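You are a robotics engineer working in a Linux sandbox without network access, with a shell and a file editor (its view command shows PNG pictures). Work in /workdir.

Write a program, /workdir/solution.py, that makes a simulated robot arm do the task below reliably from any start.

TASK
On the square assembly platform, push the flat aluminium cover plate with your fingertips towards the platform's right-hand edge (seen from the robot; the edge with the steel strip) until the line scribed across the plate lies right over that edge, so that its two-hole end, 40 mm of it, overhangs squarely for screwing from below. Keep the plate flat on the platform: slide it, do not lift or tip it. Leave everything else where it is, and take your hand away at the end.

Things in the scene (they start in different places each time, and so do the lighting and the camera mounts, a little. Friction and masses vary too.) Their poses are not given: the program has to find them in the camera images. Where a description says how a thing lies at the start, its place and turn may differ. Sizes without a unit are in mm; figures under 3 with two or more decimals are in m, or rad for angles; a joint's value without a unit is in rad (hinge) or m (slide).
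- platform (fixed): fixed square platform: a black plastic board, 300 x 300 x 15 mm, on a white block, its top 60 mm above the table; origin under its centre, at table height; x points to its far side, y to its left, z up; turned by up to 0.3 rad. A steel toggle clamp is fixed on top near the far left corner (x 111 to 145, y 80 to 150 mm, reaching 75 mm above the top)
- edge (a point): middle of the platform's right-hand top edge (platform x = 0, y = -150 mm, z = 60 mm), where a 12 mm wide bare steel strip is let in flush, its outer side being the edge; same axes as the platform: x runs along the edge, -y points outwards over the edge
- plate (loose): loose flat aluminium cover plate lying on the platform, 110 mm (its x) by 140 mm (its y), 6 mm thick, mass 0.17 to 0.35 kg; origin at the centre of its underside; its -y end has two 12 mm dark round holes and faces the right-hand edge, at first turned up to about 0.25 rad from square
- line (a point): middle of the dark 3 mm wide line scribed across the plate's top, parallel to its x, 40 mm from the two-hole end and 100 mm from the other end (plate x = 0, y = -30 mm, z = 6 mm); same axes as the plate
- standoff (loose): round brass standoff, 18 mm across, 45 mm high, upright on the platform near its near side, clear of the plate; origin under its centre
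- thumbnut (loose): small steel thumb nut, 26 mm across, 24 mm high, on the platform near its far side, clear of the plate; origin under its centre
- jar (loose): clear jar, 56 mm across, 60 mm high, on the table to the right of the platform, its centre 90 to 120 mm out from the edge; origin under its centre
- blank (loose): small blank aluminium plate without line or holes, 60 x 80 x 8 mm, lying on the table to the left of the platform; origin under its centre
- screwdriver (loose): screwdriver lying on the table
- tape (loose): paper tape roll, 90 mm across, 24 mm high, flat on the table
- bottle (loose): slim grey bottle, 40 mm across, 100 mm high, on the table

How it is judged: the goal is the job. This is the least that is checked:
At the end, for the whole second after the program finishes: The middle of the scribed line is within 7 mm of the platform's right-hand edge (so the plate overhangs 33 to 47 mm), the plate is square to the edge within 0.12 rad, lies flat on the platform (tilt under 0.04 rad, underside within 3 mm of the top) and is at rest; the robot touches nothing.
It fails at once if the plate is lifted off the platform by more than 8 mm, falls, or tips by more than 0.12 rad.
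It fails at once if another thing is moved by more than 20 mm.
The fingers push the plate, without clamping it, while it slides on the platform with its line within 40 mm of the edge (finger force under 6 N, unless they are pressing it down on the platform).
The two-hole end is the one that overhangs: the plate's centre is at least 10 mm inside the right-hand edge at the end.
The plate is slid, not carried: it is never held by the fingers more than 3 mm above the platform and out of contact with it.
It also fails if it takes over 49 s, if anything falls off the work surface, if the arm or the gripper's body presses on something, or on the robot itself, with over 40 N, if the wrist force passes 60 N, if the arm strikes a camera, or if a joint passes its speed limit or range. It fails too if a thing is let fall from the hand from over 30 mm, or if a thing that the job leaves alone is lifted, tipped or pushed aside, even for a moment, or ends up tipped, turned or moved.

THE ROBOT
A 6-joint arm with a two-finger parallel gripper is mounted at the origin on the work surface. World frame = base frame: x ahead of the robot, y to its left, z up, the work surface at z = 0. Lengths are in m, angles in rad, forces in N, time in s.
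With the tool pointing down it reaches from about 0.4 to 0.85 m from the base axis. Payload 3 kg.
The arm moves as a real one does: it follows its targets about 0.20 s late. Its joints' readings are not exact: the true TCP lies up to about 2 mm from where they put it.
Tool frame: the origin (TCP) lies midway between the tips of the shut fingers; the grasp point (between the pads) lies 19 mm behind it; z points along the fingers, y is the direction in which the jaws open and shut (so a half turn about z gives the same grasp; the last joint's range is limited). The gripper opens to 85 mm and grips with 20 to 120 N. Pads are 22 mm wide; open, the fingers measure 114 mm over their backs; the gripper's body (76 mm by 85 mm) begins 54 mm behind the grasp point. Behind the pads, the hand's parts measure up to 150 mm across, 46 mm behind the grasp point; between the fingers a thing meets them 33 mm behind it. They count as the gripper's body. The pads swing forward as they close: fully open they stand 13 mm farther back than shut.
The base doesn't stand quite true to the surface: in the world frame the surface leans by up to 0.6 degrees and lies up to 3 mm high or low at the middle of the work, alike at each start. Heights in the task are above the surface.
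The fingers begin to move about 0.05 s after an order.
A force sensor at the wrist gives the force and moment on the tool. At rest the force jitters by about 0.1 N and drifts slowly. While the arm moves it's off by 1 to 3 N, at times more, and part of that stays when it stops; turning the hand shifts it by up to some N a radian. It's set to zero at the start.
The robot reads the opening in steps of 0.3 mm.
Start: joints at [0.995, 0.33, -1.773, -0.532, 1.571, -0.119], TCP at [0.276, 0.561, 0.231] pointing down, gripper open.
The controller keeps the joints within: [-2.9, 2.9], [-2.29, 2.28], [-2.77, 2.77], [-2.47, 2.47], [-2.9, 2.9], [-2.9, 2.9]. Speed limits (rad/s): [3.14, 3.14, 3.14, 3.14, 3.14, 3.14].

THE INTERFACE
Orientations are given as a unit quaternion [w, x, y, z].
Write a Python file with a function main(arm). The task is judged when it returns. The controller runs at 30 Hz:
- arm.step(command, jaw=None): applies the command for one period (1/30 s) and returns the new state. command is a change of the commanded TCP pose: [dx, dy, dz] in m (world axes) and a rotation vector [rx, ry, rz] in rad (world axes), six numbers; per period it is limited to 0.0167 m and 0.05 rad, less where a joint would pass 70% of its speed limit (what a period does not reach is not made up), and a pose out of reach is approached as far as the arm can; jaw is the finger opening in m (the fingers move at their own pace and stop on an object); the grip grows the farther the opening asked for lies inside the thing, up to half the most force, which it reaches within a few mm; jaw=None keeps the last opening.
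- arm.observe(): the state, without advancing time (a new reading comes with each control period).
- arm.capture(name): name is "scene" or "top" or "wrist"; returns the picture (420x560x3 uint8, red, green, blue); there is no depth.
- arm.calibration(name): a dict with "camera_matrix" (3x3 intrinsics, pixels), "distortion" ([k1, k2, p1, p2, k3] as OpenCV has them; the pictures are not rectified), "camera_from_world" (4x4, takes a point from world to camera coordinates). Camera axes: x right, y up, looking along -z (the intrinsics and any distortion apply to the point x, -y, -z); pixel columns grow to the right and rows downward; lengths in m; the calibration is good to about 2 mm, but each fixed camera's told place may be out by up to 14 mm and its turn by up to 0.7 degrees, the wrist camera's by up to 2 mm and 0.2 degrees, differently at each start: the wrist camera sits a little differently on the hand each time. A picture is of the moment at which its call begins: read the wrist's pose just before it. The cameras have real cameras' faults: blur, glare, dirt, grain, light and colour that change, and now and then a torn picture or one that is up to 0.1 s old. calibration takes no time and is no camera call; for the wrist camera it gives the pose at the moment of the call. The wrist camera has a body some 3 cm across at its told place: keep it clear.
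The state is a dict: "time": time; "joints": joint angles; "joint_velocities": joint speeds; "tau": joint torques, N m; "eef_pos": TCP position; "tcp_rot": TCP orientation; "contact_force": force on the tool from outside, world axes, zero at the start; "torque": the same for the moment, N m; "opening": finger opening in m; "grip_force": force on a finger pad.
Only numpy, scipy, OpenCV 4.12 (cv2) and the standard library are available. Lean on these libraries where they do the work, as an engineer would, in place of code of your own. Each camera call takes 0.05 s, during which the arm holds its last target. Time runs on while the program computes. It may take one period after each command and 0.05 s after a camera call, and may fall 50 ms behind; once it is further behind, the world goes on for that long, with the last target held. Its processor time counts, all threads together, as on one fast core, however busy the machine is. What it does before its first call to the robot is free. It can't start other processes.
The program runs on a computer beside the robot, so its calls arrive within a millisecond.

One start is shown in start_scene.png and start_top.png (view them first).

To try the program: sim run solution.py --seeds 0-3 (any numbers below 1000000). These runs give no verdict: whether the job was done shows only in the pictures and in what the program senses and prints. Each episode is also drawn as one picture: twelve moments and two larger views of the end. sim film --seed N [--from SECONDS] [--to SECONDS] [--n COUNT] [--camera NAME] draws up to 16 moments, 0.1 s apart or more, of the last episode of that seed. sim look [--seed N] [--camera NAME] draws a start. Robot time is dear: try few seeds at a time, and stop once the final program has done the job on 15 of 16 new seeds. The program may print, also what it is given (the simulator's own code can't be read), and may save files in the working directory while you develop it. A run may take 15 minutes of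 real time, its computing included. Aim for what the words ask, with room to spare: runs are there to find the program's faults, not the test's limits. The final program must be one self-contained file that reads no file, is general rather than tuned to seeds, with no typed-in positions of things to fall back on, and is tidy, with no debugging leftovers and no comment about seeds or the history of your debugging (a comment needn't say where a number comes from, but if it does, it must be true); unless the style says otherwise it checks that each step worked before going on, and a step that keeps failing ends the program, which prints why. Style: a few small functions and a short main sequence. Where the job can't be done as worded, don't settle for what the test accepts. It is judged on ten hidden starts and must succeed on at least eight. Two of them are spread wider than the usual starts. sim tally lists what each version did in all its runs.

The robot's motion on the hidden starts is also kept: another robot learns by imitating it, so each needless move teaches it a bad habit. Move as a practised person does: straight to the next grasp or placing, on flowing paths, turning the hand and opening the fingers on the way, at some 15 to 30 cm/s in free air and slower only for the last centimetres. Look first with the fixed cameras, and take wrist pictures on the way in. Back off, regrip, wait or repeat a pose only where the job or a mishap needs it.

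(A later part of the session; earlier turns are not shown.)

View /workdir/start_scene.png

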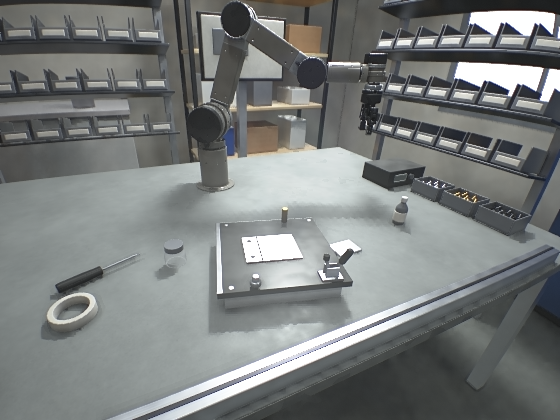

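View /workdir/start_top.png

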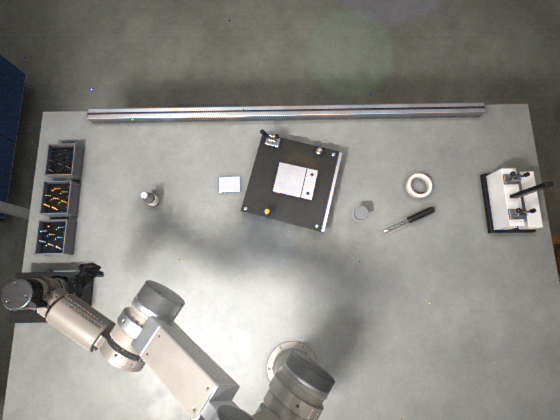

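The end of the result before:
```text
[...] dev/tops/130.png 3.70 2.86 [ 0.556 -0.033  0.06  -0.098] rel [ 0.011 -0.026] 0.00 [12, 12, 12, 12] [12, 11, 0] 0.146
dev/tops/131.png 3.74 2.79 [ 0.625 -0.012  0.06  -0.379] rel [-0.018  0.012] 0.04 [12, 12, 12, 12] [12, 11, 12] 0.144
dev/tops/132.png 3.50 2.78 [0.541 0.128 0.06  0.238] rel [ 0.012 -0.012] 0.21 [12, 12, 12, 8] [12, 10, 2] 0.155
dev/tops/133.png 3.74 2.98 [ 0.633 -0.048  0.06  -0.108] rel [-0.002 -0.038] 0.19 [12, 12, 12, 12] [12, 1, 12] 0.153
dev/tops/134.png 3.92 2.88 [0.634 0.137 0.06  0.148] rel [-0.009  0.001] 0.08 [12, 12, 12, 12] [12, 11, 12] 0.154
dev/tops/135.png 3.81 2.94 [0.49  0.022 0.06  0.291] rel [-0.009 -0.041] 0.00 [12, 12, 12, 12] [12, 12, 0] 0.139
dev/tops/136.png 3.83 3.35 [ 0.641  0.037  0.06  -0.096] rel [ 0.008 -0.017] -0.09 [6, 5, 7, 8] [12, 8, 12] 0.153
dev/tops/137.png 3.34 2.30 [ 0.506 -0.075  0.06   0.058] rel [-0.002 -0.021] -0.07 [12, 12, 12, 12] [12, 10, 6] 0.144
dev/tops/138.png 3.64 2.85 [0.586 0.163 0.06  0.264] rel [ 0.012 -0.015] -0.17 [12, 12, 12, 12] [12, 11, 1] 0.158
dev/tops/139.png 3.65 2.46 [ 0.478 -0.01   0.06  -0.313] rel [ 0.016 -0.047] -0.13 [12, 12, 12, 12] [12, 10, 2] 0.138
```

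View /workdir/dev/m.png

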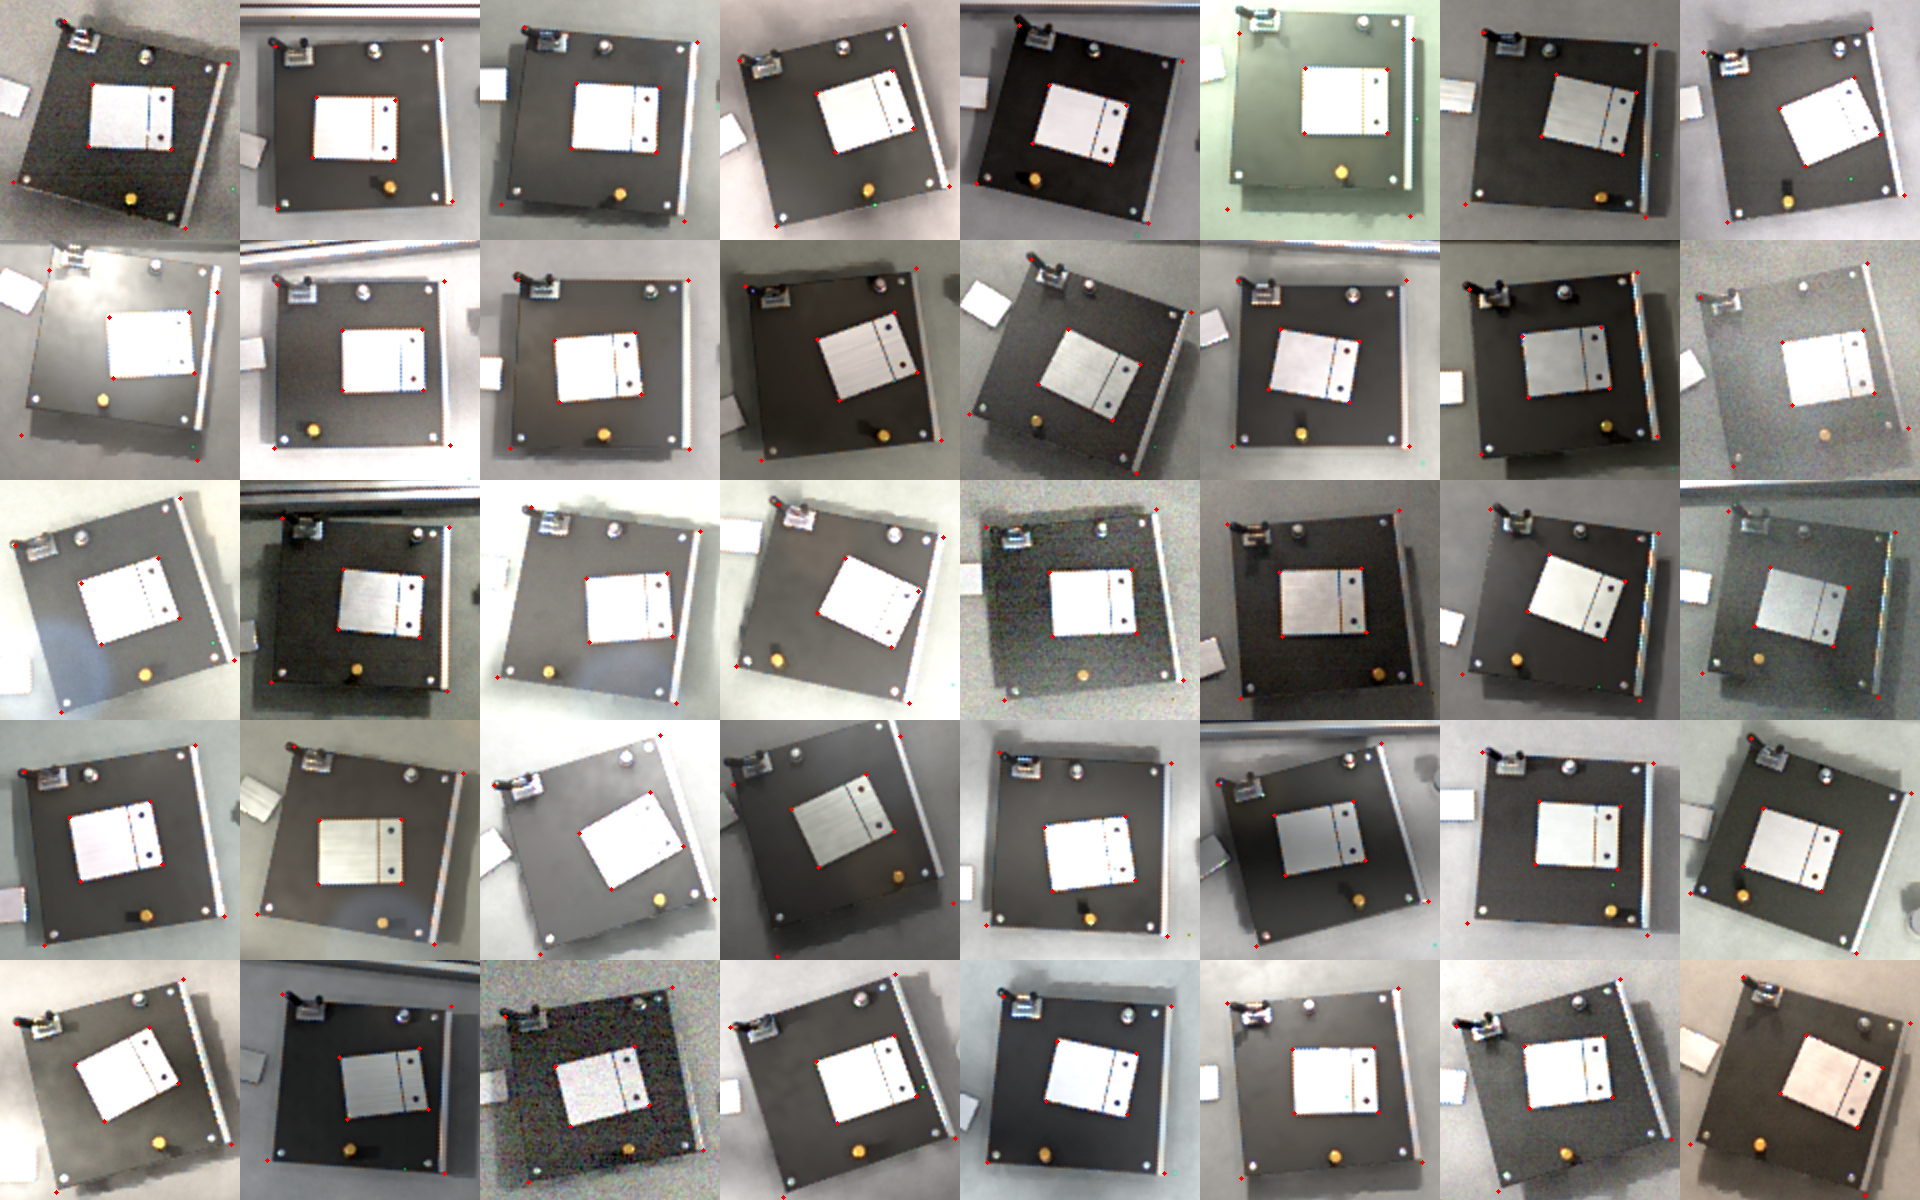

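```bash
cd /workdir; cat > solution.py <<'E'
"""Slide the cover plate with two fingertips until its line lies over the platform's edge.

The top camera finds the plate and the edge; the wrist camera corrects both on the way.
The fingers come down behind the plate, feel for the platform and push just above it.
Being apart, they bear on the plate at two points, so it turns square with the hand.

A pose is [x, y, z, yaw]. A hand at yaw 0 points down, with its camera towards -y.
"""
import cv2
import numpy as np
from scipy.ndimage import gaussian_filter1d
from scipy.optimize import least_squares
from scipy.spatial.transform import Rotation

TOP, HALF, STRIP = 0.060, 0.150, 0.012
PLATE_X, PLATE_Y, THICK = 0.055, 0.070, 0.006
LINE_Y, LINE_WIDTH = -0.030, 0.003

# A border is (the axis it lies across, its place on that axis, half length, brighter side).
PLATE = [(0, PLATE_X, PLATE_Y, -1), (0, -PLATE_X, PLATE_Y, 1),
         (1, PLATE_Y, PLATE_X, -1), (1, -PLATE_Y, PLATE_X, 1)]
LINE = [(1, LINE_Y + LINE_WIDTH / 2, PLATE_X, 1), (1, LINE_Y - LINE_WIDTH / 2, PLATE_X, -1)]
STRIP_INSIDE = [(1, STRIP - HALF, HALF, -1)]
PLATFORM = STRIP_INSIDE + [(1, -HALF, HALF, 1), (1, HALF, HALF, 1),
                           (0, HALF, HALF, 1), (0, -HALF, HALF, -1)]

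PERIOD = 1 / 30
OPENING = 0.050
PAD_HALF = 0.011
RUN_UP = 0.015          # between the fingers and the plate as they come down
HOVER = 0.006           # TCP over the platform where feeling for it begins
CLEARANCE = 0.002       # fingertips over the platform while they push
FREE_SPEED, PUSH_SPEED, FEEL_SPEED = 0.28, 0.07, 0.015
TOUCH_FORCE, JAM_FORCE = 3.0, 15.0
GAP_LIMIT, SKEW_LIMIT = 0.003, 0.06


class Failure(Exception):
    """A step did not work."""


def turn(yaw):
    c, s = np.cos(yaw), np.sin(yaw)
    return np.array([[c, -s, 0], [s, c, 0], [0, 0, 1]])


def to_world(pose, points):
    return np.asarray(points) @ turn(pose[3]).T + pose[:3]


def to_local(pose, points):
    return (np.asarray(points) - pose[:3]) @ turn(pose[3])


def shifted(pose, x=0.0, y=0.0, z=0.0, yaw=0.0):
    return np.r_[to_world(pose, [x, y, z]), pose[3] + yaw]


# ---------------------------------------------------------------- seeing

def look(arm, camera):
    calibration = arm.calibration(camera)
    grey = cv2.cvtColor(arm.capture(camera), cv2.COLOR_RGB2GRAY).astype(np.float32)
    return cv2.GaussianBlur(grey, (0, 0), 0.7), calibration


def sample(view, points):
    """Brightness at a grid of world points, NaN outside the (distortion-free) picture."""
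    grey, calibration = view
    extrinsic, intrinsic = calibration["camera_from_world"], calibration["camera_matrix"]
    rays = (points @ extrinsic[:3, :3].T + extrinsic[:3, 3]) * [1, -1, -1] @ intrinsic.T
    pixels = (rays[..., :2] / rays[..., 2:]).astype(np.float32)
    return cv2.remap(grey, pixels, None, cv2.INTER_LINEAR, borderValue=np.nan)


def search(view, borders, guess, span, swing, cell=0.004):
    """The pose within span and swing of the guess at which the borders stand out most."""
    n = round(span / cell)
    m = n + round(max(border[2] for border in borders) / cell) + 3
    x, y = np.mgrid[-m:m + 1, -m:m + 1] * cell
    grid = np.dstack([x, y, 0 * x])
    candidates = []
    for yaw in np.arange(-swing, swing + 0.01, 0.04):
        pose = shifted(guess, yaw=yaw)
        slopes = np.nan_to_num(np.gradient(np.log(sample(view, to_world(pose, grid)) + 20)))
        score = 0
        for axis, at, half, side in borders:
            length = 2 * round(half / cell) - 1
            contrast = side * cv2.blur(slopes[axis], (1, length) if axis else (length, 1))
            i, j = m + round(at / cell) * np.eye(2, dtype=int)[axis]
            score = score + np.sqrt(contrast[i - n:i + n + 1, j - n:j + n + 1].clip(0))
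        _, peak, _, (j, i) = cv2.minMaxLoc(score)
        candidates.append((peak, shifted(pose, (i - n) * cell, (j - n) * cell)))
    return max(candidates, key=lambda candidate: candidate[0])[1]


def trace(view, border, pose, reach):
    """Up to 12 world points along a border, found within reach of where the pose puts it."""
    axis, at, half, side = border
    local = np.zeros((60, 61, 3))
    local[..., axis] = at + np.linspace(-reach, reach, 61)
    local[..., 1 - axis] = np.linspace(-0.9 * half, 0.9 * half, 60)[:, None]
    profiles = sample(view, to_world(pose, local)).reshape(12, 5, -1).mean(axis=1)
    slopes = np.nan_to_num(side * gaussian_filter1d(profiles, 1.5, order=1, mode="nearest"))
    points = local.reshape(12, 5, -1, 3).mean(axis=1)[np.arange(12), slopes.argmax(axis=1)]
    return to_world(pose, points[slopes.max(axis=1) > 0.6])


def fit(view, borders, guess, reach, needed):
    """The pose that fits the borders, or None if fewer points than needed agree with it."""
    marks = [trace(view, border, guess, reach) for border in borders]

    def misses(change):
        pose = shifted(guess, change[0], change[1], yaw=change[2])
        return np.concatenate([to_local(pose, points)[:, axis] - at
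                               for points, (axis, at, _, _) in zip(marks, borders)])

    change = least_squares(lambda c: np.r_[misses(c), c * [0.02, 0.02, 0.002]], np.zeros(3),
                           loss="soft_l1", f_scale=0.001, x_scale=[0.01, 0.01, 0.1]).x
    if (abs(misses(change)) < 0.003).sum() < needed:
        return None
    return shifted(guess, change[0], change[1], yaw=change[2])


def survey(arm):
    """The poses of the plate's top and the platform's top, from the top camera."""
    within_reach = np.array([0.62, 0, TOP + THICK, 0])
    for _ in range(4):
        view = look(arm, "top")
        plate = fit(view, PLATE, search(view, PLATE, within_reach, 0.3, 0.76), 0.012, 32)
        if plate is not None:
            rough = search(view, PLATFORM, shifted(plate, z=-THICK), 0.08, 0.44)
            platform = fit(view, STRIP_INSIDE, rough, 0.012, 8)
            if platform is not None:
                return plate, platform
    raise Failure("the top camera does not show the plate and the steel strip")


def gap_to_edge(plate, platform):
    """How far the middle of the line still is from the edge."""
    return to_local(platform, to_world(plate, [0, LINE_Y, 0]))[1] + HALF


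# ---------------------------------------------------------------- moving

class Hand:
    """Keeps the commanded pose, which the arm's own pose follows with a lag."""

    DOWN = Rotation.from_euler("xz", [np.pi, -np.pi / 2])

    def __init__(self, arm):
        self.arm = arm
        self.state = arm.observe()
        self.rotation = Rotation.from_quat(np.roll(self.state["tcp_rot"], -1))
        turned = (self.rotation * self.DOWN.inv()).as_euler("zyx")[0]
        self.target = np.r_[self.state["eef_pos"], (turned + np.pi / 2) % (2 * np.pi) - np.pi / 2]

    @property
    def position(self):
        return self.arm.observe()["eef_pos"]

    @property
    def force(self):
        return self.state["contact_force"]

    def step(self, pose):
        move = pose[:3] - self.target[:3]
        spin = (Rotation.from_euler("z", pose[3]) * self.DOWN * self.rotation.inv()).as_rotvec()
        move *= 0.016 / max(0.016, np.linalg.norm(move))
        spin *= 0.049 / max(0.049, np.linalg.norm(spin))
        self.state = self.arm.step(np.r_[move, spin], jaw=OPENING)
        self.target = self.target + np.r_[move, spin[2]]
        self.rotation = Rotation.from_rotvec(spin) * self.rotation

    def settle(self):
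        for _ in range(20):
            self.step(self.target)
            if abs(self.state["joint_velocities"]).max() < 0.008:
                return


def curve(start, corner, end, speed, end_speed=0.01):
    """Poses, a period apart, along a rounded corner. Turning 1 rad counts as 0.2 m."""
    t = np.linspace(0, 1, 200)[:, None]
    poses = corner + (1 - t) ** 3 * (start - corner) + t ** 3 * (end - corner)
    steps = np.diff(poses, axis=0)
    lengths = np.maximum(np.linalg.norm(steps[:, :3], axis=1), 0.2 * abs(steps[:, 3]))
    distance = np.r_[0, lengths.cumsum()]
    speeds = np.minimum(speed, np.sqrt(np.minimum(1e-4 + 1.4 * distance,
                                                  end_speed ** 2 + 0.6 * (distance[-1] - distance))))
    times = np.r_[0, (2 * lengths / (speeds[1:] + speeds[:-1])).cumsum()]
    ticks = np.arange(PERIOD, times[-1] + PERIOD, PERIOD)
    return np.column_stack([np.interp(ticks, times, column) for column in poses.T])


def behind(plate, sideways, run_up=0.0):
    """The hand's pose with its pads run_up short of the plate's rear end."""
    return shifted(plate, sideways, PLATE_Y + PAD_HALF + run_up, HOVER - THICK)


def approach(arm, hand, plate, sideways):
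    """Swing down behind the plate, steered by wrist pictures; return the plate as they show it."""
    planned = behind(plate, sideways, RUN_UP)
    corner = np.r_[planned[:2], hand.target[2], planned[3]]
    heights = [TOP + 0.115, TOP + 0.075, TOP + 0.04]
    correction, seen = np.zeros(4), False
    for pose in curve(hand.target, corner, planned, FREE_SPEED, FEEL_SPEED):
        due = bool(heights) and hand.position[2] < heights[0]
        if due:
            heights.pop(0)
        tries = 5 if not seen and pose[2] < TOP + 0.03 else int(due)
        for _ in range(tries):
            view = look(arm, "wrist")
            found = fit(view, PLATE + LINE, search(view, PLATE, plate, 0.036, 0.08), 0.008, 36)
            if found is not None:
                plate, seen = found, True
                break
        if not seen and tries > 1:
            raise Failure("the wrist camera does not show the plate")
        correction += 0.25 * (behind(plate, sideways, RUN_UP) - planned - correction)
        hand.step(pose + correction)
    return plate


def touch_down(hand):
    """Feel for the platform; return the height at which to push."""
    forces = []
    while hand.position[2] > TOP - 0.012:
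        hand.step(shifted(hand.target, z=-FEEL_SPEED * PERIOD))
        forces.append(hand.force[2])
        if forces[-1] - np.median(forces[-8:]) > TOUCH_FORCE:
            return hand.position[2] + CLEARANCE
    raise Failure("the fingers did not meet the platform")


def measure(arm, hand, platform, sideways):
    """The pushed plate and the platform in one wrist picture, or None if either is unclear."""
    pads = np.r_[hand.position[:2], TOP + THICK, platform[3]]
    view = look(arm, "wrist")
    plate = fit(view, PLATE[:2] + LINE, shifted(pads, -sideways, -PLATE_Y - PAD_HALF), 0.008, 26)
    if plate is None:
        return None
    edge = fit(view, STRIP_INSIDE, platform, 0.010, 5)
    return None if edge is None else (plate, edge)


def push(arm, hand, plate, platform, sideways, height):
    """Slide the plate straight at the edge, turning it square on the way."""
    x, y, _ = to_local(platform, plate[:3])
    skew = plate[3] - platform[3]
    stroke = y + LINE_Y + HALF
    squared_at = 0.75 * stroke
    done = (to_local(plate, hand.target[:3])[1] - PLATE_Y - PAD_HALF) * -1
    speed, tick, rest = 0.0, 0, hand.force
    strokes = []
    while done < stroke - 1e-4:
        speed = min(PUSH_SPEED, speed + 0.25 * PERIOD, 0.006 + 2.2 * (stroke - done))
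        done = min(stroke, done + speed * PERIOD)
        yaw = skew * (1 + np.cos(np.pi * np.clip(done / squared_at, 0, 1))) / 2
        pose = behind(shifted(platform, x, y - done, yaw=yaw), sideways)
        hand.step(np.r_[pose[:2], height, pose[3]])
        if np.linalg.norm((hand.force - rest)[:2]) > JAM_FORCE:
            raise Failure("the plate does not slide")
        reached = y + PLATE_Y + PAD_HALF - to_local(platform, hand.position)[1]
        tick += 1
        if stroke - reached < 0.022 and tick % 3 == 0:
            seen = measure(arm, hand, platform, sideways)
            if seen:
                strokes.append(reached + gap_to_edge(*seen))
                stroke = min(strokes[-2:])
            print("t %.2f reached %.4f" % (hand.state["time"], reached), strokes[-1:], seen)  # DEV


def finish(arm, hand, platform, sideways):
    """Check the result at rest, and push on if the line is short of the edge."""
    for _ in range(5):
        hand.settle()
        seen = measure(arm, hand, platform, sideways)
        if seen is None:
            continue
        gap, skew = gap_to_edge(*seen), seen[0][3] - seen[1][3]
        if gap < -2 * GAP_LIMIT or abs(skew) > SKEW_LIMIT:
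            raise Failure(f"the line is {-gap * 1000:.1f} mm past the edge, {skew:.3f} rad askew")
        if gap < GAP_LIMIT:
            return gap, skew
        end = shifted(hand.target, y=-gap)
        for pose in curve(hand.target, end, end, FEEL_SPEED):
            hand.step(pose)
    raise Failure("the line could not be seen to lie over the edge")


def withdraw(hand):
    """Back off the plate and rise."""
    corner = shifted(hand.target, y=0.02, z=0.005)
    for pose in curve(hand.target, corner, shifted(corner, z=0.11), FREE_SPEED):
        hand.step(pose)
    hand.settle()


def main(arm):
    hand = Hand(arm)
    try:
        rough, platform = survey(arm)
        # Pushing off centre favours the turn that the plate needs.
        sideways = np.clip(0.055 * (rough[3] - platform[3]), -0.014, 0.014)
        plate = approach(arm, hand, rough, sideways)
        print("rough", rough, "platform", platform, "plate", plate, "rel", to_local(platform, rough[:3]))  # DEV
        platform[:2] += plate[:2] - rough[:2]
        height = touch_down(hand)
        print("height", height, hand.state["time"])  # DEV
        push(arm, hand, plate, platform, sideways, height)
        gap, skew = finish(arm, hand, platform, sideways)
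        print(f"Done: the line is {gap * 1000:+.1f} mm short of the edge, {skew:+.3f} rad askew.")
    except Failure as failure:
        print(f"Stopped: {failure}.")
    if hand.position[2] < TOP + 0.05:
        withdraw(hand)
E
cat > dev/wrap.py <<'E'

_main = main
class _Rec:
    def __init__(s, arm): s.a=arm; s.st=[]; s.pics=[]
    def step(s,c,jaw=None):
        r=s.a.step(c,jaw=jaw); s.st.append((np.array(c),r)); return r
    def observe(s): return s.a.observe()
    def calibration(s,n): return s.a.calibration(n)
    def capture(s,n):
        o=s.a.observe(); c=s.a.calibration(n); im=s.a.capture(n); s.pics.append((n,o,c,im)); return im
def main(arm):
    import pickle,time
    np.set_printoptions(precision=4,suppress=True,linewidth=200)
    r=_Rec(arm)
    try: _main(r)
    finally:
        for n in ('wrist','scene'): r.capture(n)
        f='/workdir/dev/logs/%d.pkl'%(time.time()*1000); print(f)
        pickle.dump((r.st,r.pics),open(f,'wb'))
E
mkdir -p dev/logs; cat solution.py dev/wrap.py > dev/run.py
python - <<'E'
import sys,glob,pickle; sys.path.insert(0,'.')
from solution import *
d=pickle.load(open(glob.glob('dev/start_*.pkl')[0],'rb'))
class A:
    def observe(s): return d['state']
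    def calibration(s,n): return d[n][1]
    def capture(s,n): return d[n][0]
h=Hand(A()); print(h.target, h.DOWN.as_matrix().round(2)); p,f=survey(A()); print(p,f,gap_to_edge(p,f))
g=behind(p,0,.015); c=curve(h.target,np.r_[g[:2],h.target[2],g[3]],g,.28,.015); print(len(c)/30); print(c[::6].round(3))
E
```

```text
[0.27550856 0.56073259 0.23073062 2.68487252] [[ 0. -1. -0.]
 [-1. -0. -0.]
 [ 0.  0. -1.]]
[ 0.68372478  0.10612348  0.066      -0.18242975] [ 0.67287812  0.09822796  0.06       -0.30016413] 0.13095728429519649
3.033333333333333
[[ 0.277  0.559  0.231  2.675]
 [ 0.292  0.547  0.231  2.577]
 [ 0.327  0.517  0.231  2.339]
 [ 0.368  0.482  0.231  2.059]
 [ 0.41   0.447  0.23   1.779]
 [ 0.452  0.412  0.23   1.499]
 [ 0.493  0.377  0.229  1.219]
 [ 0.535  0.341  0.228  0.939]
 [ 0.576  0.306  0.225  0.659]
 [ 0.618  0.271  0.219  0.379]
 [ 0.659  0.236  0.205  0.101]
 [ 0.691  0.209  0.171 -0.114]
 [ 0.7    0.202  0.128 -0.173]
 [ 0.701  0.201  0.096 -0.182]
 [ 0.701  0.201  0.075 -0.182]
 [ 0.701  0.201  0.066 -0.182]]
```

```bash
cd /workdir; sim run dev/run.py --seeds 0; ls pics
```

```text
seed 0: ran (7.12 s, 0.08 s of it while the program computed)
  peaks (forces smoothed over 0.04 s; joint_speed as a share of its limit): {'wrist_N': 32.45, 'joint_speed': 0.33}
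  printed:
    rough [ 0.6837  0.1061  0.066  -0.1824] platform [ 0.6729  0.0982  0.06   -0.3002] plate [ 0.6722  0.1073  0.066  -0.1755] rel [0.008  0.0107 0.006 ]
    height 0.0590774474941413 4.15
    Stopped: the plate does not slide.
    /workdir/dev/logs/1799217318388.pkl
seed 0 drawn, picture: /workdir/pics/film_2_0.png
1 run
film_2_0.png
look_1.png
look_2.png
look_3.png
look_4.png
look_5.png
look_6.png
look_7.png
```

View /workdir/pics/film_2_0.png

```bash
cd /workdir; cat > dev/show.py <<'E'
import sys,glob,pickle,cv2,numpy as np
np.set_printoptions(precision=4,suppress=True,linewidth=200)
f=sorted(glob.glob('dev/logs/*.pkl'))[int(sys.argv[1])]
st,pics=pickle.load(open(f,'rb'))
t0,t1=float(sys.argv[2]),float(sys.argv[3])
cmd=pics[0][1]['eef_pos'].copy()
for c,s in st:
    cmd=cmd+c[:3]
    if t0<=s['time']<=t1: print('%.3f'%s['time'],cmd,s['eef_pos'],s['contact_force'].round(1),'%.1f %.4f %.3f'%(s['grip_force'],s['opening'],abs(s['joint_velocities']).max()))
ims=[cv2.putText(p[3][...,::-1].copy(),'%.2f'%p[1]['time'],(5,410),0,.7,(0,0,255),2) for p in pics]
while len(ims)%4: ims.append(ims[0]*0)
cv2.imwrite('dev/m.png',np.vstack([np.hstack(ims[i:i+4]) for i in range(0,len(ims),4)]))
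E
python dev/show.py -1 2.4 6.2
```

View /workdir/dev/m.png

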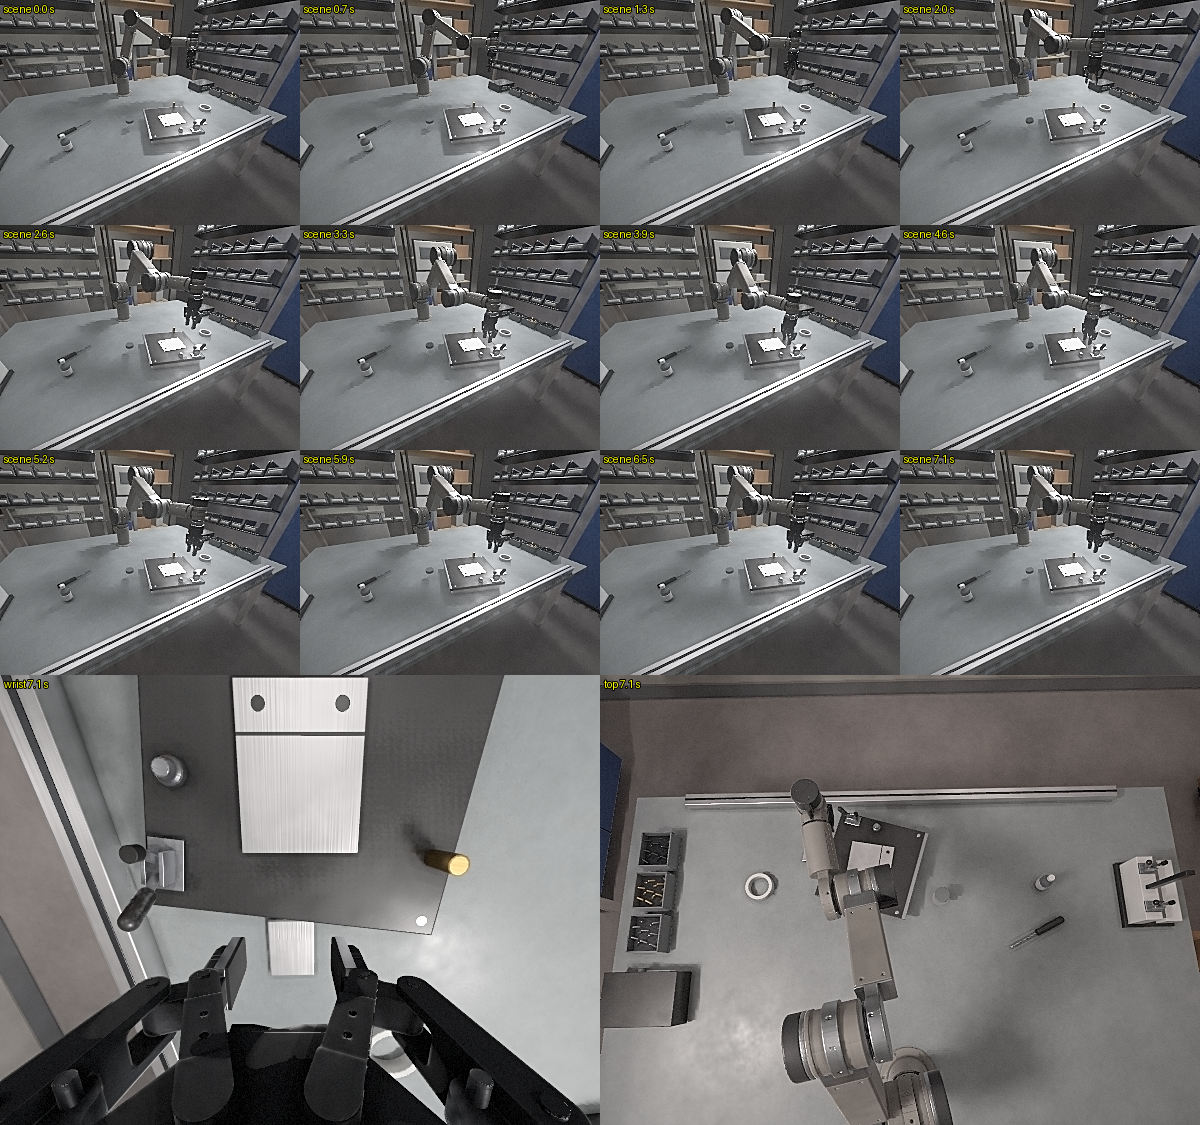

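```text
2.400 [0.6998 0.2058 0.1644] [0.6683 0.2333 0.2021] [ 0.2 -2.2 -1.4] 0.0 0.0499 0.913
2.433 [0.7019 0.204  0.1569] [0.6736 0.2282 0.1968] [ 1.  -1.3 -1.9] 0.0 0.0499 0.844
2.467 [0.7035 0.2027 0.1496] [0.6789 0.2236 0.1914] [ 0.5 -1.7  0.5] 0.0 0.0499 0.761
2.500 [0.7047 0.2017 0.1424] [0.6837 0.2196 0.1856] [-0.4 -2.2 -0.4] 0.0 0.0499 0.671
2.533 [0.7055 0.201  0.1355] [0.6879 0.2161 0.1794] [-3.3 -2.5  0.8] 0.0 0.0499 0.580
2.567 [0.7061 0.2005 0.1289] [0.6914 0.2132 0.1729] [ 0.5 -2.6  1. ] 0.0 0.0499 0.493
2.650 [0.7037 0.2005 0.1226] [0.6976 0.2077 0.1561] [ 1.  -2.1 -0.5] 0.0 0.0499 0.376
2.683 [0.7018 0.2005 0.1166] [0.6992 0.2062 0.1503] [-0.2 -1.9 -2.4] 0.0 0.0499 0.323
2.717 [0.7004 0.2005 0.1109] [0.7009 0.2052 0.1457] [ 0.4 -0.1 -2.8] 0.0 0.0499 0.347
2.750 [0.6993 0.2005 0.1056] [0.7027 0.2046 0.1423] [ 1.3 -0.6 -1.3] 0.0 0.0499 0.393
2.783 [0.6985 0.2005 0.1006] [0.704  0.2042 0.1388] [ 2.  -1.5 -0.9] 0.0 0.0499 0.417
2.817 [0.6979 0.2005 0.0959] [0.7042 0.2038 0.1343] [ 0.5 -1.3  0.4] 0.0 0.0499 0.412
2.900 [0.6974 0.2006 0.0916] [0.7028 0.2032 0.1215] [ 0.5 -2.5 -0.2] 0.0 0.0499 0.354
2.933 [0.697  0.2006 0.0876] [0.7021 0.2031 0.1171] [ 0.1 -0.9 -0.5] 0.0 0.0499 0.311
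2.967 [0.6967 0.2006 0.084 ] [0.7016 0.203  0.1132] [ 0.3 -1.1  0.6] 0.0 0.0499 0.296
3.000 [0.6965 0.2006 0.0806] [0.7012 0.2029 0.1095] [-0.9 -3.4  0.7] 0.0 0.0499 0.305
3.033 [0.6963 0.2007 0.0777] [0.7007 0.2028 0.1054] [ 0.6 -2.5  1.7] 0.0 0.0499 0.296
3.067 [0.6962 0.2007 0.075 ] [0.7    0.2027 0.1011] [ 0.1 -0.9  0.2] 0.0 0.0499 0.282
3.100 [0.6961 0.2007 0.0727] [0.6994 0.2026 0.0968] [ 0.7 -0.3  0.3] 0.0 0.0499 0.265
3.183 [0.6959 0.2007 0.0707] [0.698  0.2023 0.0868] [-0.4 -2.3 -1.1] 0.0 0.0499 0.205
3.217 [0.6958 0.2007 0.069 ] [0.6975 0.2022 0.0837] [-0.6 -2.7  0.2] 0.0 0.0499 0.174
3.250 [0.6957 0.2007 0.0679] [0.6972 0.2022 0.081 ] [-0.  -2.   0.2] 0.0 0.0499 0.156
3.283 [0.6956 0.2007 0.0669] [0.6969 0.2021 0.0786] [ 0.1 -1.9 -0.2] 0.0 0.0499 0.144
3.317 [0.6955 0.2007 0.066 ] [0.6967 0.202  0.0765] [ 0.3 -2.7 -0.5] 0.0 0.0499 0.130
3.350 [0.6955 0.2007 0.0655] [0.6966 0.2017 0.0746] [-0.6 -2.7 -0. ] 0.0 0.0499 0.117
3.383 [0.6955 0.2007 0.065 ] [0.6964 0.2014 0.0729] [-0.4 -2.  -0.8] 0.0 0.0499 0.104
3.417 [0.6955 0.2007 0.0645] [0.6963 0.2013 0.0714] [-1.2 -1.8  0.1] 0.0 0.0499 0.089
3.450 [0.6955 0.2007 0.064 ] [0.6962 0.2011 0.0701] [-0.8 -1.7  0.3] 0.0 0.0499 0.076
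3.483 [0.6955 0.2007 0.0635] [0.6961 0.2011 0.069 ] [-0.5 -0.9 -0.3] 0.0 0.0499 0.067
3.517 [0.6955 0.2007 0.063 ] [0.6961 0.201  0.068 ] [-0.3 -1.1 -0.6] 0.0 0.0499 0.058
3.550 [0.6955 0.2007 0.0625] [0.696  0.201  0.0672] [-0.2 -1.8 -0.6] 0.0 0.0499 0.051
3.583 [0.6955 0.2007 0.062 ] [0.6959 0.201  0.0664] [-0.5 -1.6 -0.2] 0.0 0.0499 0.046
3.617 [0.6955 0.2007 0.0615] [0.6959 0.201  0.0657] [-0.7 -1.7 -0.9] 0.0 0.0499 0.042
3.650 [0.6955 0.2007 0.061 ] [0.6959 0.201  0.0651] [-0.6 -1.7 -0.6] 0.0 0.0499 0.039
3.683 [0.6955 0.2007 0.0605] [0.6959 0.201  0.0644] [-0.3 -1.6 -0.2] 0.0 0.0499 0.036
3.717 [0.6955 0.2007 0.06  ] [0.6958 0.201  0.0639] [-0.5 -1.6 -0.4] 0.0 0.0499 0.036
3.750 [0.6955 0.2007 0.0595] [0.6958 0.201  0.0633] [-0.3 -1.5 -0.7] 0.0 0.0499 0.034
3.783 [0.6955 0.2007 0.059 ] [0.6958 0.201  0.0627] [-0.3 -2.  -0. ] 0.0 0.0499 0.034
3.817 [0.6955 0.2007 0.0585] [0.6958 0.201  0.0622] [ 0.4 -1.6 -0.3] 0.0 0.0499 0.032
3.850 [0.6955 0.2007 0.058 ] [0.6958 0.2008 0.0617] [ 0.  -1.8 -0. ] 0.0 0.0499 0.034
3.883 [0.6955 0.2007 0.0575] [0.6958 0.2007 0.0611] [ 0.  -1.9 -0.2] 0.0 0.0499 0.033
3.917 [0.6955 0.2007 0.057 ] [0.6958 0.2007 0.0606] [-0.1 -1.6 -0.7] 0.0 0.0499 0.032
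3.950 [0.6955 0.2007 0.0565] [0.6958 0.2007 0.0601] [-0.4 -1.3 -0.3] 0.0 0.0499 0.032
3.983 [0.6955 0.2007 0.056 ] [0.6958 0.2007 0.0596] [-0.7 -1.5  0.2] 0.0 0.0499 0.033
4.017 [0.6955 0.2007 0.0555] [0.6958 0.2007 0.0591] [-0.7 -1.   0.1] 0.0 0.0499 0.031
4.050 [0.6955 0.2007 0.055 ] [0.6958 0.2007 0.0586] [-0.3 -1.4 -0.1] 0.0 0.0499 0.032
4.083 [0.6955 0.2007 0.0545] [0.6958 0.2007 0.058 ] [-0.3 -1.8 -0. ] 0.0 0.0499 0.031
4.117 [0.6955 0.2007 0.054 ] [0.6958 0.2007 0.0575] [-0.  -1.9 -0. ] 0.0 0.0499 0.031
4.150 [0.6955 0.2007 0.0535] [0.6958 0.2007 0.0571] [-2.9 -2.   9. ] 5.4 0.0499 0.042
4.183 [0.6971 0.2    0.0591] [0.696  0.2007 0.0571] [-13.5  -5.8  18.1] 9.1 0.0499 0.037
4.217 [0.6969 0.1995 0.0591] [0.6961 0.2007 0.057 ] [-19.8  -7.4  25.1] 12.4 0.0502 0.006
4.250 [0.697  0.2002 0.0593] [0.6961 0.2007 0.057 ] [-20.1  -7.3  24.2] 12.2 0.0502 0.001
4.283 [0.6973 0.2016 0.0596] [0.6961 0.2007 0.057 ] [-20.1  -7.4  23.8] 12.0 0.0502 0.001
4.317 [0.6977 0.2038 0.0602] [0.6961 0.2007 0.057 ] [-20.1  -7.2  23.9] 12.0 0.0502 0.001
4.350 [0.6982 0.2066 0.0612] [0.6961 0.2007 0.057 ] [-20.1  -7.5  24. ] 12.0 0.0502 0.001
4.383 [0.6988 0.21   0.063 ] [0.6961 0.2007 0.057 ] [-20.   -7.5  23.9] 12.0 0.0502 0.001
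4.417 [0.6993 0.2131 0.0663] [0.6961 0.2007 0.057 ] [-19.2  -6.7  27.2] 13.9 0.0502 0.053
4.450 [0.6997 0.2153 0.0711] [0.6962 0.2007 0.057 ] [-20.9  -7.4  21.6] 11.0 0.0502 0.133
4.483 [0.7    0.2167 0.0771] [0.6964 0.2008 0.0571] [-1.1 -1.6  0.5] 0.5 0.0499 0.163
4.517 [0.7001 0.2176 0.084 ] [0.6967 0.2014 0.0575] [ 0.  -2.1 -0.2] 0.0 0.0499 0.196
4.550 [0.7002 0.2182 0.0915] [0.6967 0.2026 0.0581] [ 0.7 -1.1 -2. ] 0.0 0.0499 0.268
4.583 [0.7003 0.2186 0.0988] [0.6967 0.2042 0.0599] [-0.  -2.1 -2.4] 0.0 0.0499 0.349
4.617 [0.7003 0.2188 0.1057] [0.697  0.2061 0.0636] [-0.4 -1.9 -1.4] 0.0 0.0499 0.355
4.650 [0.7004 0.2189 0.1123] [0.6975 0.2077 0.0685] [ 0.6 -1.6 -1.4] 0.0 0.0499 0.371
4.683 [0.7004 0.219  0.1185] [0.6981 0.2091 0.0741] [-0.8 -3.8  0.3] 0.0 0.0499 0.397
4.717 [0.7004 0.2191 0.1245] [0.6985 0.2102 0.08  ] [-0.6 -2.3 -0. ] 0.0 0.0499 0.417
4.750 [0.7004 0.2191 0.1301] [0.6988 0.211  0.0861] [-0.9 -3.1  0.7] 0.0 0.0499 0.425
4.783 [0.7004 0.2192 0.1353] [0.6991 0.2117 0.0922] [-0.9 -2.4 -0.6] 0.0 0.0499 0.426
4.817 [0.7004 0.2192 0.1402] [0.6994 0.2122 0.0983] [ 0.  -1.9 -0.7] 0.0 0.0499 0.422
4.850 [0.7004 0.2192 0.1448] [0.6996 0.2126 0.1043] [ 0.1 -2.8 -0.7] 0.0 0.0499 0.413
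4.883 [0.7004 0.2192 0.1491] [0.6997 0.2129 0.1101] [ 0.5 -2.7  0.8] 0.0 0.0499 0.402
4.917 [0.7004 0.2192 0.153 ] [0.6998 0.2131 0.1157] [ 0.5 -1.6  0.5] 0.0 0.0499 0.387
4.950 [0.7004 0.2192 0.1566] [0.6999 0.2133 0.1211] [ 0.3 -1.4  0. ] 0.0 0.0499 0.372
4.983 [0.7004 0.2192 0.1599] [0.7    0.2134 0.1262] [ 1.1 -1.9  0.9] 0.0 0.0499 0.352
5.017 [0.7004 0.2192 0.1628] [0.7001 0.2135 0.131 ] [ 0.6 -2.5 -0.3] 0.0 0.0499 0.332
5.050 [0.7004 0.2192 0.1654] [0.7001 0.2136 0.1355] [-0.2 -2.2 -0.2] 0.0 0.0499 0.314
5.083 [0.7004 0.2192 0.1677] [0.7002 0.2136 0.1397] [-0.2 -2.  -1.4] 0.0 0.0499 0.301
5.117 [0.7004 0.2192 0.1696] [0.7002 0.2138 0.1438] [-1.5 -1.8 -0.9] 0.0 0.0499 0.302
5.150 [0.7004 0.2192 0.1711] [0.7002 0.2142 0.148 ] [-2.5 -2.6 -1.7] 0.0 0.0499 0.281
5.183 [0.7004 0.2192 0.1724] [0.7003 0.2148 0.1521] [-0.5 -3.8 -0.6] 0.0 0.0499 0.250
5.217 [0.7004 0.2192 0.1732] [0.7005 0.2154 0.156 ] [ 0.9 -2.9  0.5] 0.0 0.0499 0.222
5.250 [0.7004 0.2192 0.1739] [0.7006 0.2159 0.1594] [-0.2 -3.6  0.7] 0.0 0.0499 0.194
5.283 [0.7004 0.2192 0.1741] [0.7006 0.2165 0.1625] [ 0.5 -2.3 -0.2] 0.0 0.0499 0.168
5.317 [0.7004 0.2192 0.1741] [0.7006 0.217  0.165 ] [ 0.3 -1.7 -1.2] 0.0 0.0499 0.143
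5.350 [0.7004 0.2192 0.1741] [0.7006 0.2174 0.1671] [-0.1 -1.3  0.9] 0.0 0.0499 0.116
5.383 [0.7004 0.2192 0.1741] [0.7006 0.2178 0.1688] [-0.3 -1.1  0.3] 0.0 0.0499 0.091
5.417 [0.7004 0.2192 0.1741] [0.7006 0.2181 0.1701] [-0.5 -1.2 -0.6] 0.0 0.0499 0.071
5.450 [0.7004 0.2192 0.1741] [0.7006 0.2183 0.1711] [-0.4 -1.9  0.4] 0.0 0.0499 0.053
5.483 [0.7004 0.2192 0.1741] [0.7005 0.2185 0.1719] [-0.4 -2.1  0.1] 0.0 0.0499 0.042
5.517 [0.7004 0.2192 0.1741] [0.7005 0.2187 0.1725] [-0.6 -2.2  0.4] 0.0 0.0499 0.031
5.550 [0.7004 0.2192 0.1741] [0.7005 0.2188 0.1729] [-0.1 -1.7  0.5] 0.0 0.0499 0.023
5.583 [0.7004 0.2192 0.1741] [0.7005 0.219  0.1733] [-0.3 -1.7  0. ] 0.0 0.0499 0.018
5.617 [0.7004 0.2192 0.1741] [0.7005 0.219  0.1735] [-0.5 -1.5  0.1] 0.0 0.0499 0.014
5.650 [0.7004 0.2192 0.1741] [0.7005 0.2191 0.1737] [-0.6 -1.6  0. ] 0.0 0.0499 0.011
5.683 [0.7004 0.2192 0.1741] [0.7005 0.2192 0.1739] [ 0.  -1.6  0.1] 0.0 0.0499 0.008
5.717 [0.7004 0.2192 0.1741] [0.7005 0.2192 0.174 ] [-0.1 -1.9 -0.3] 0.0 0.0499 0.005
```

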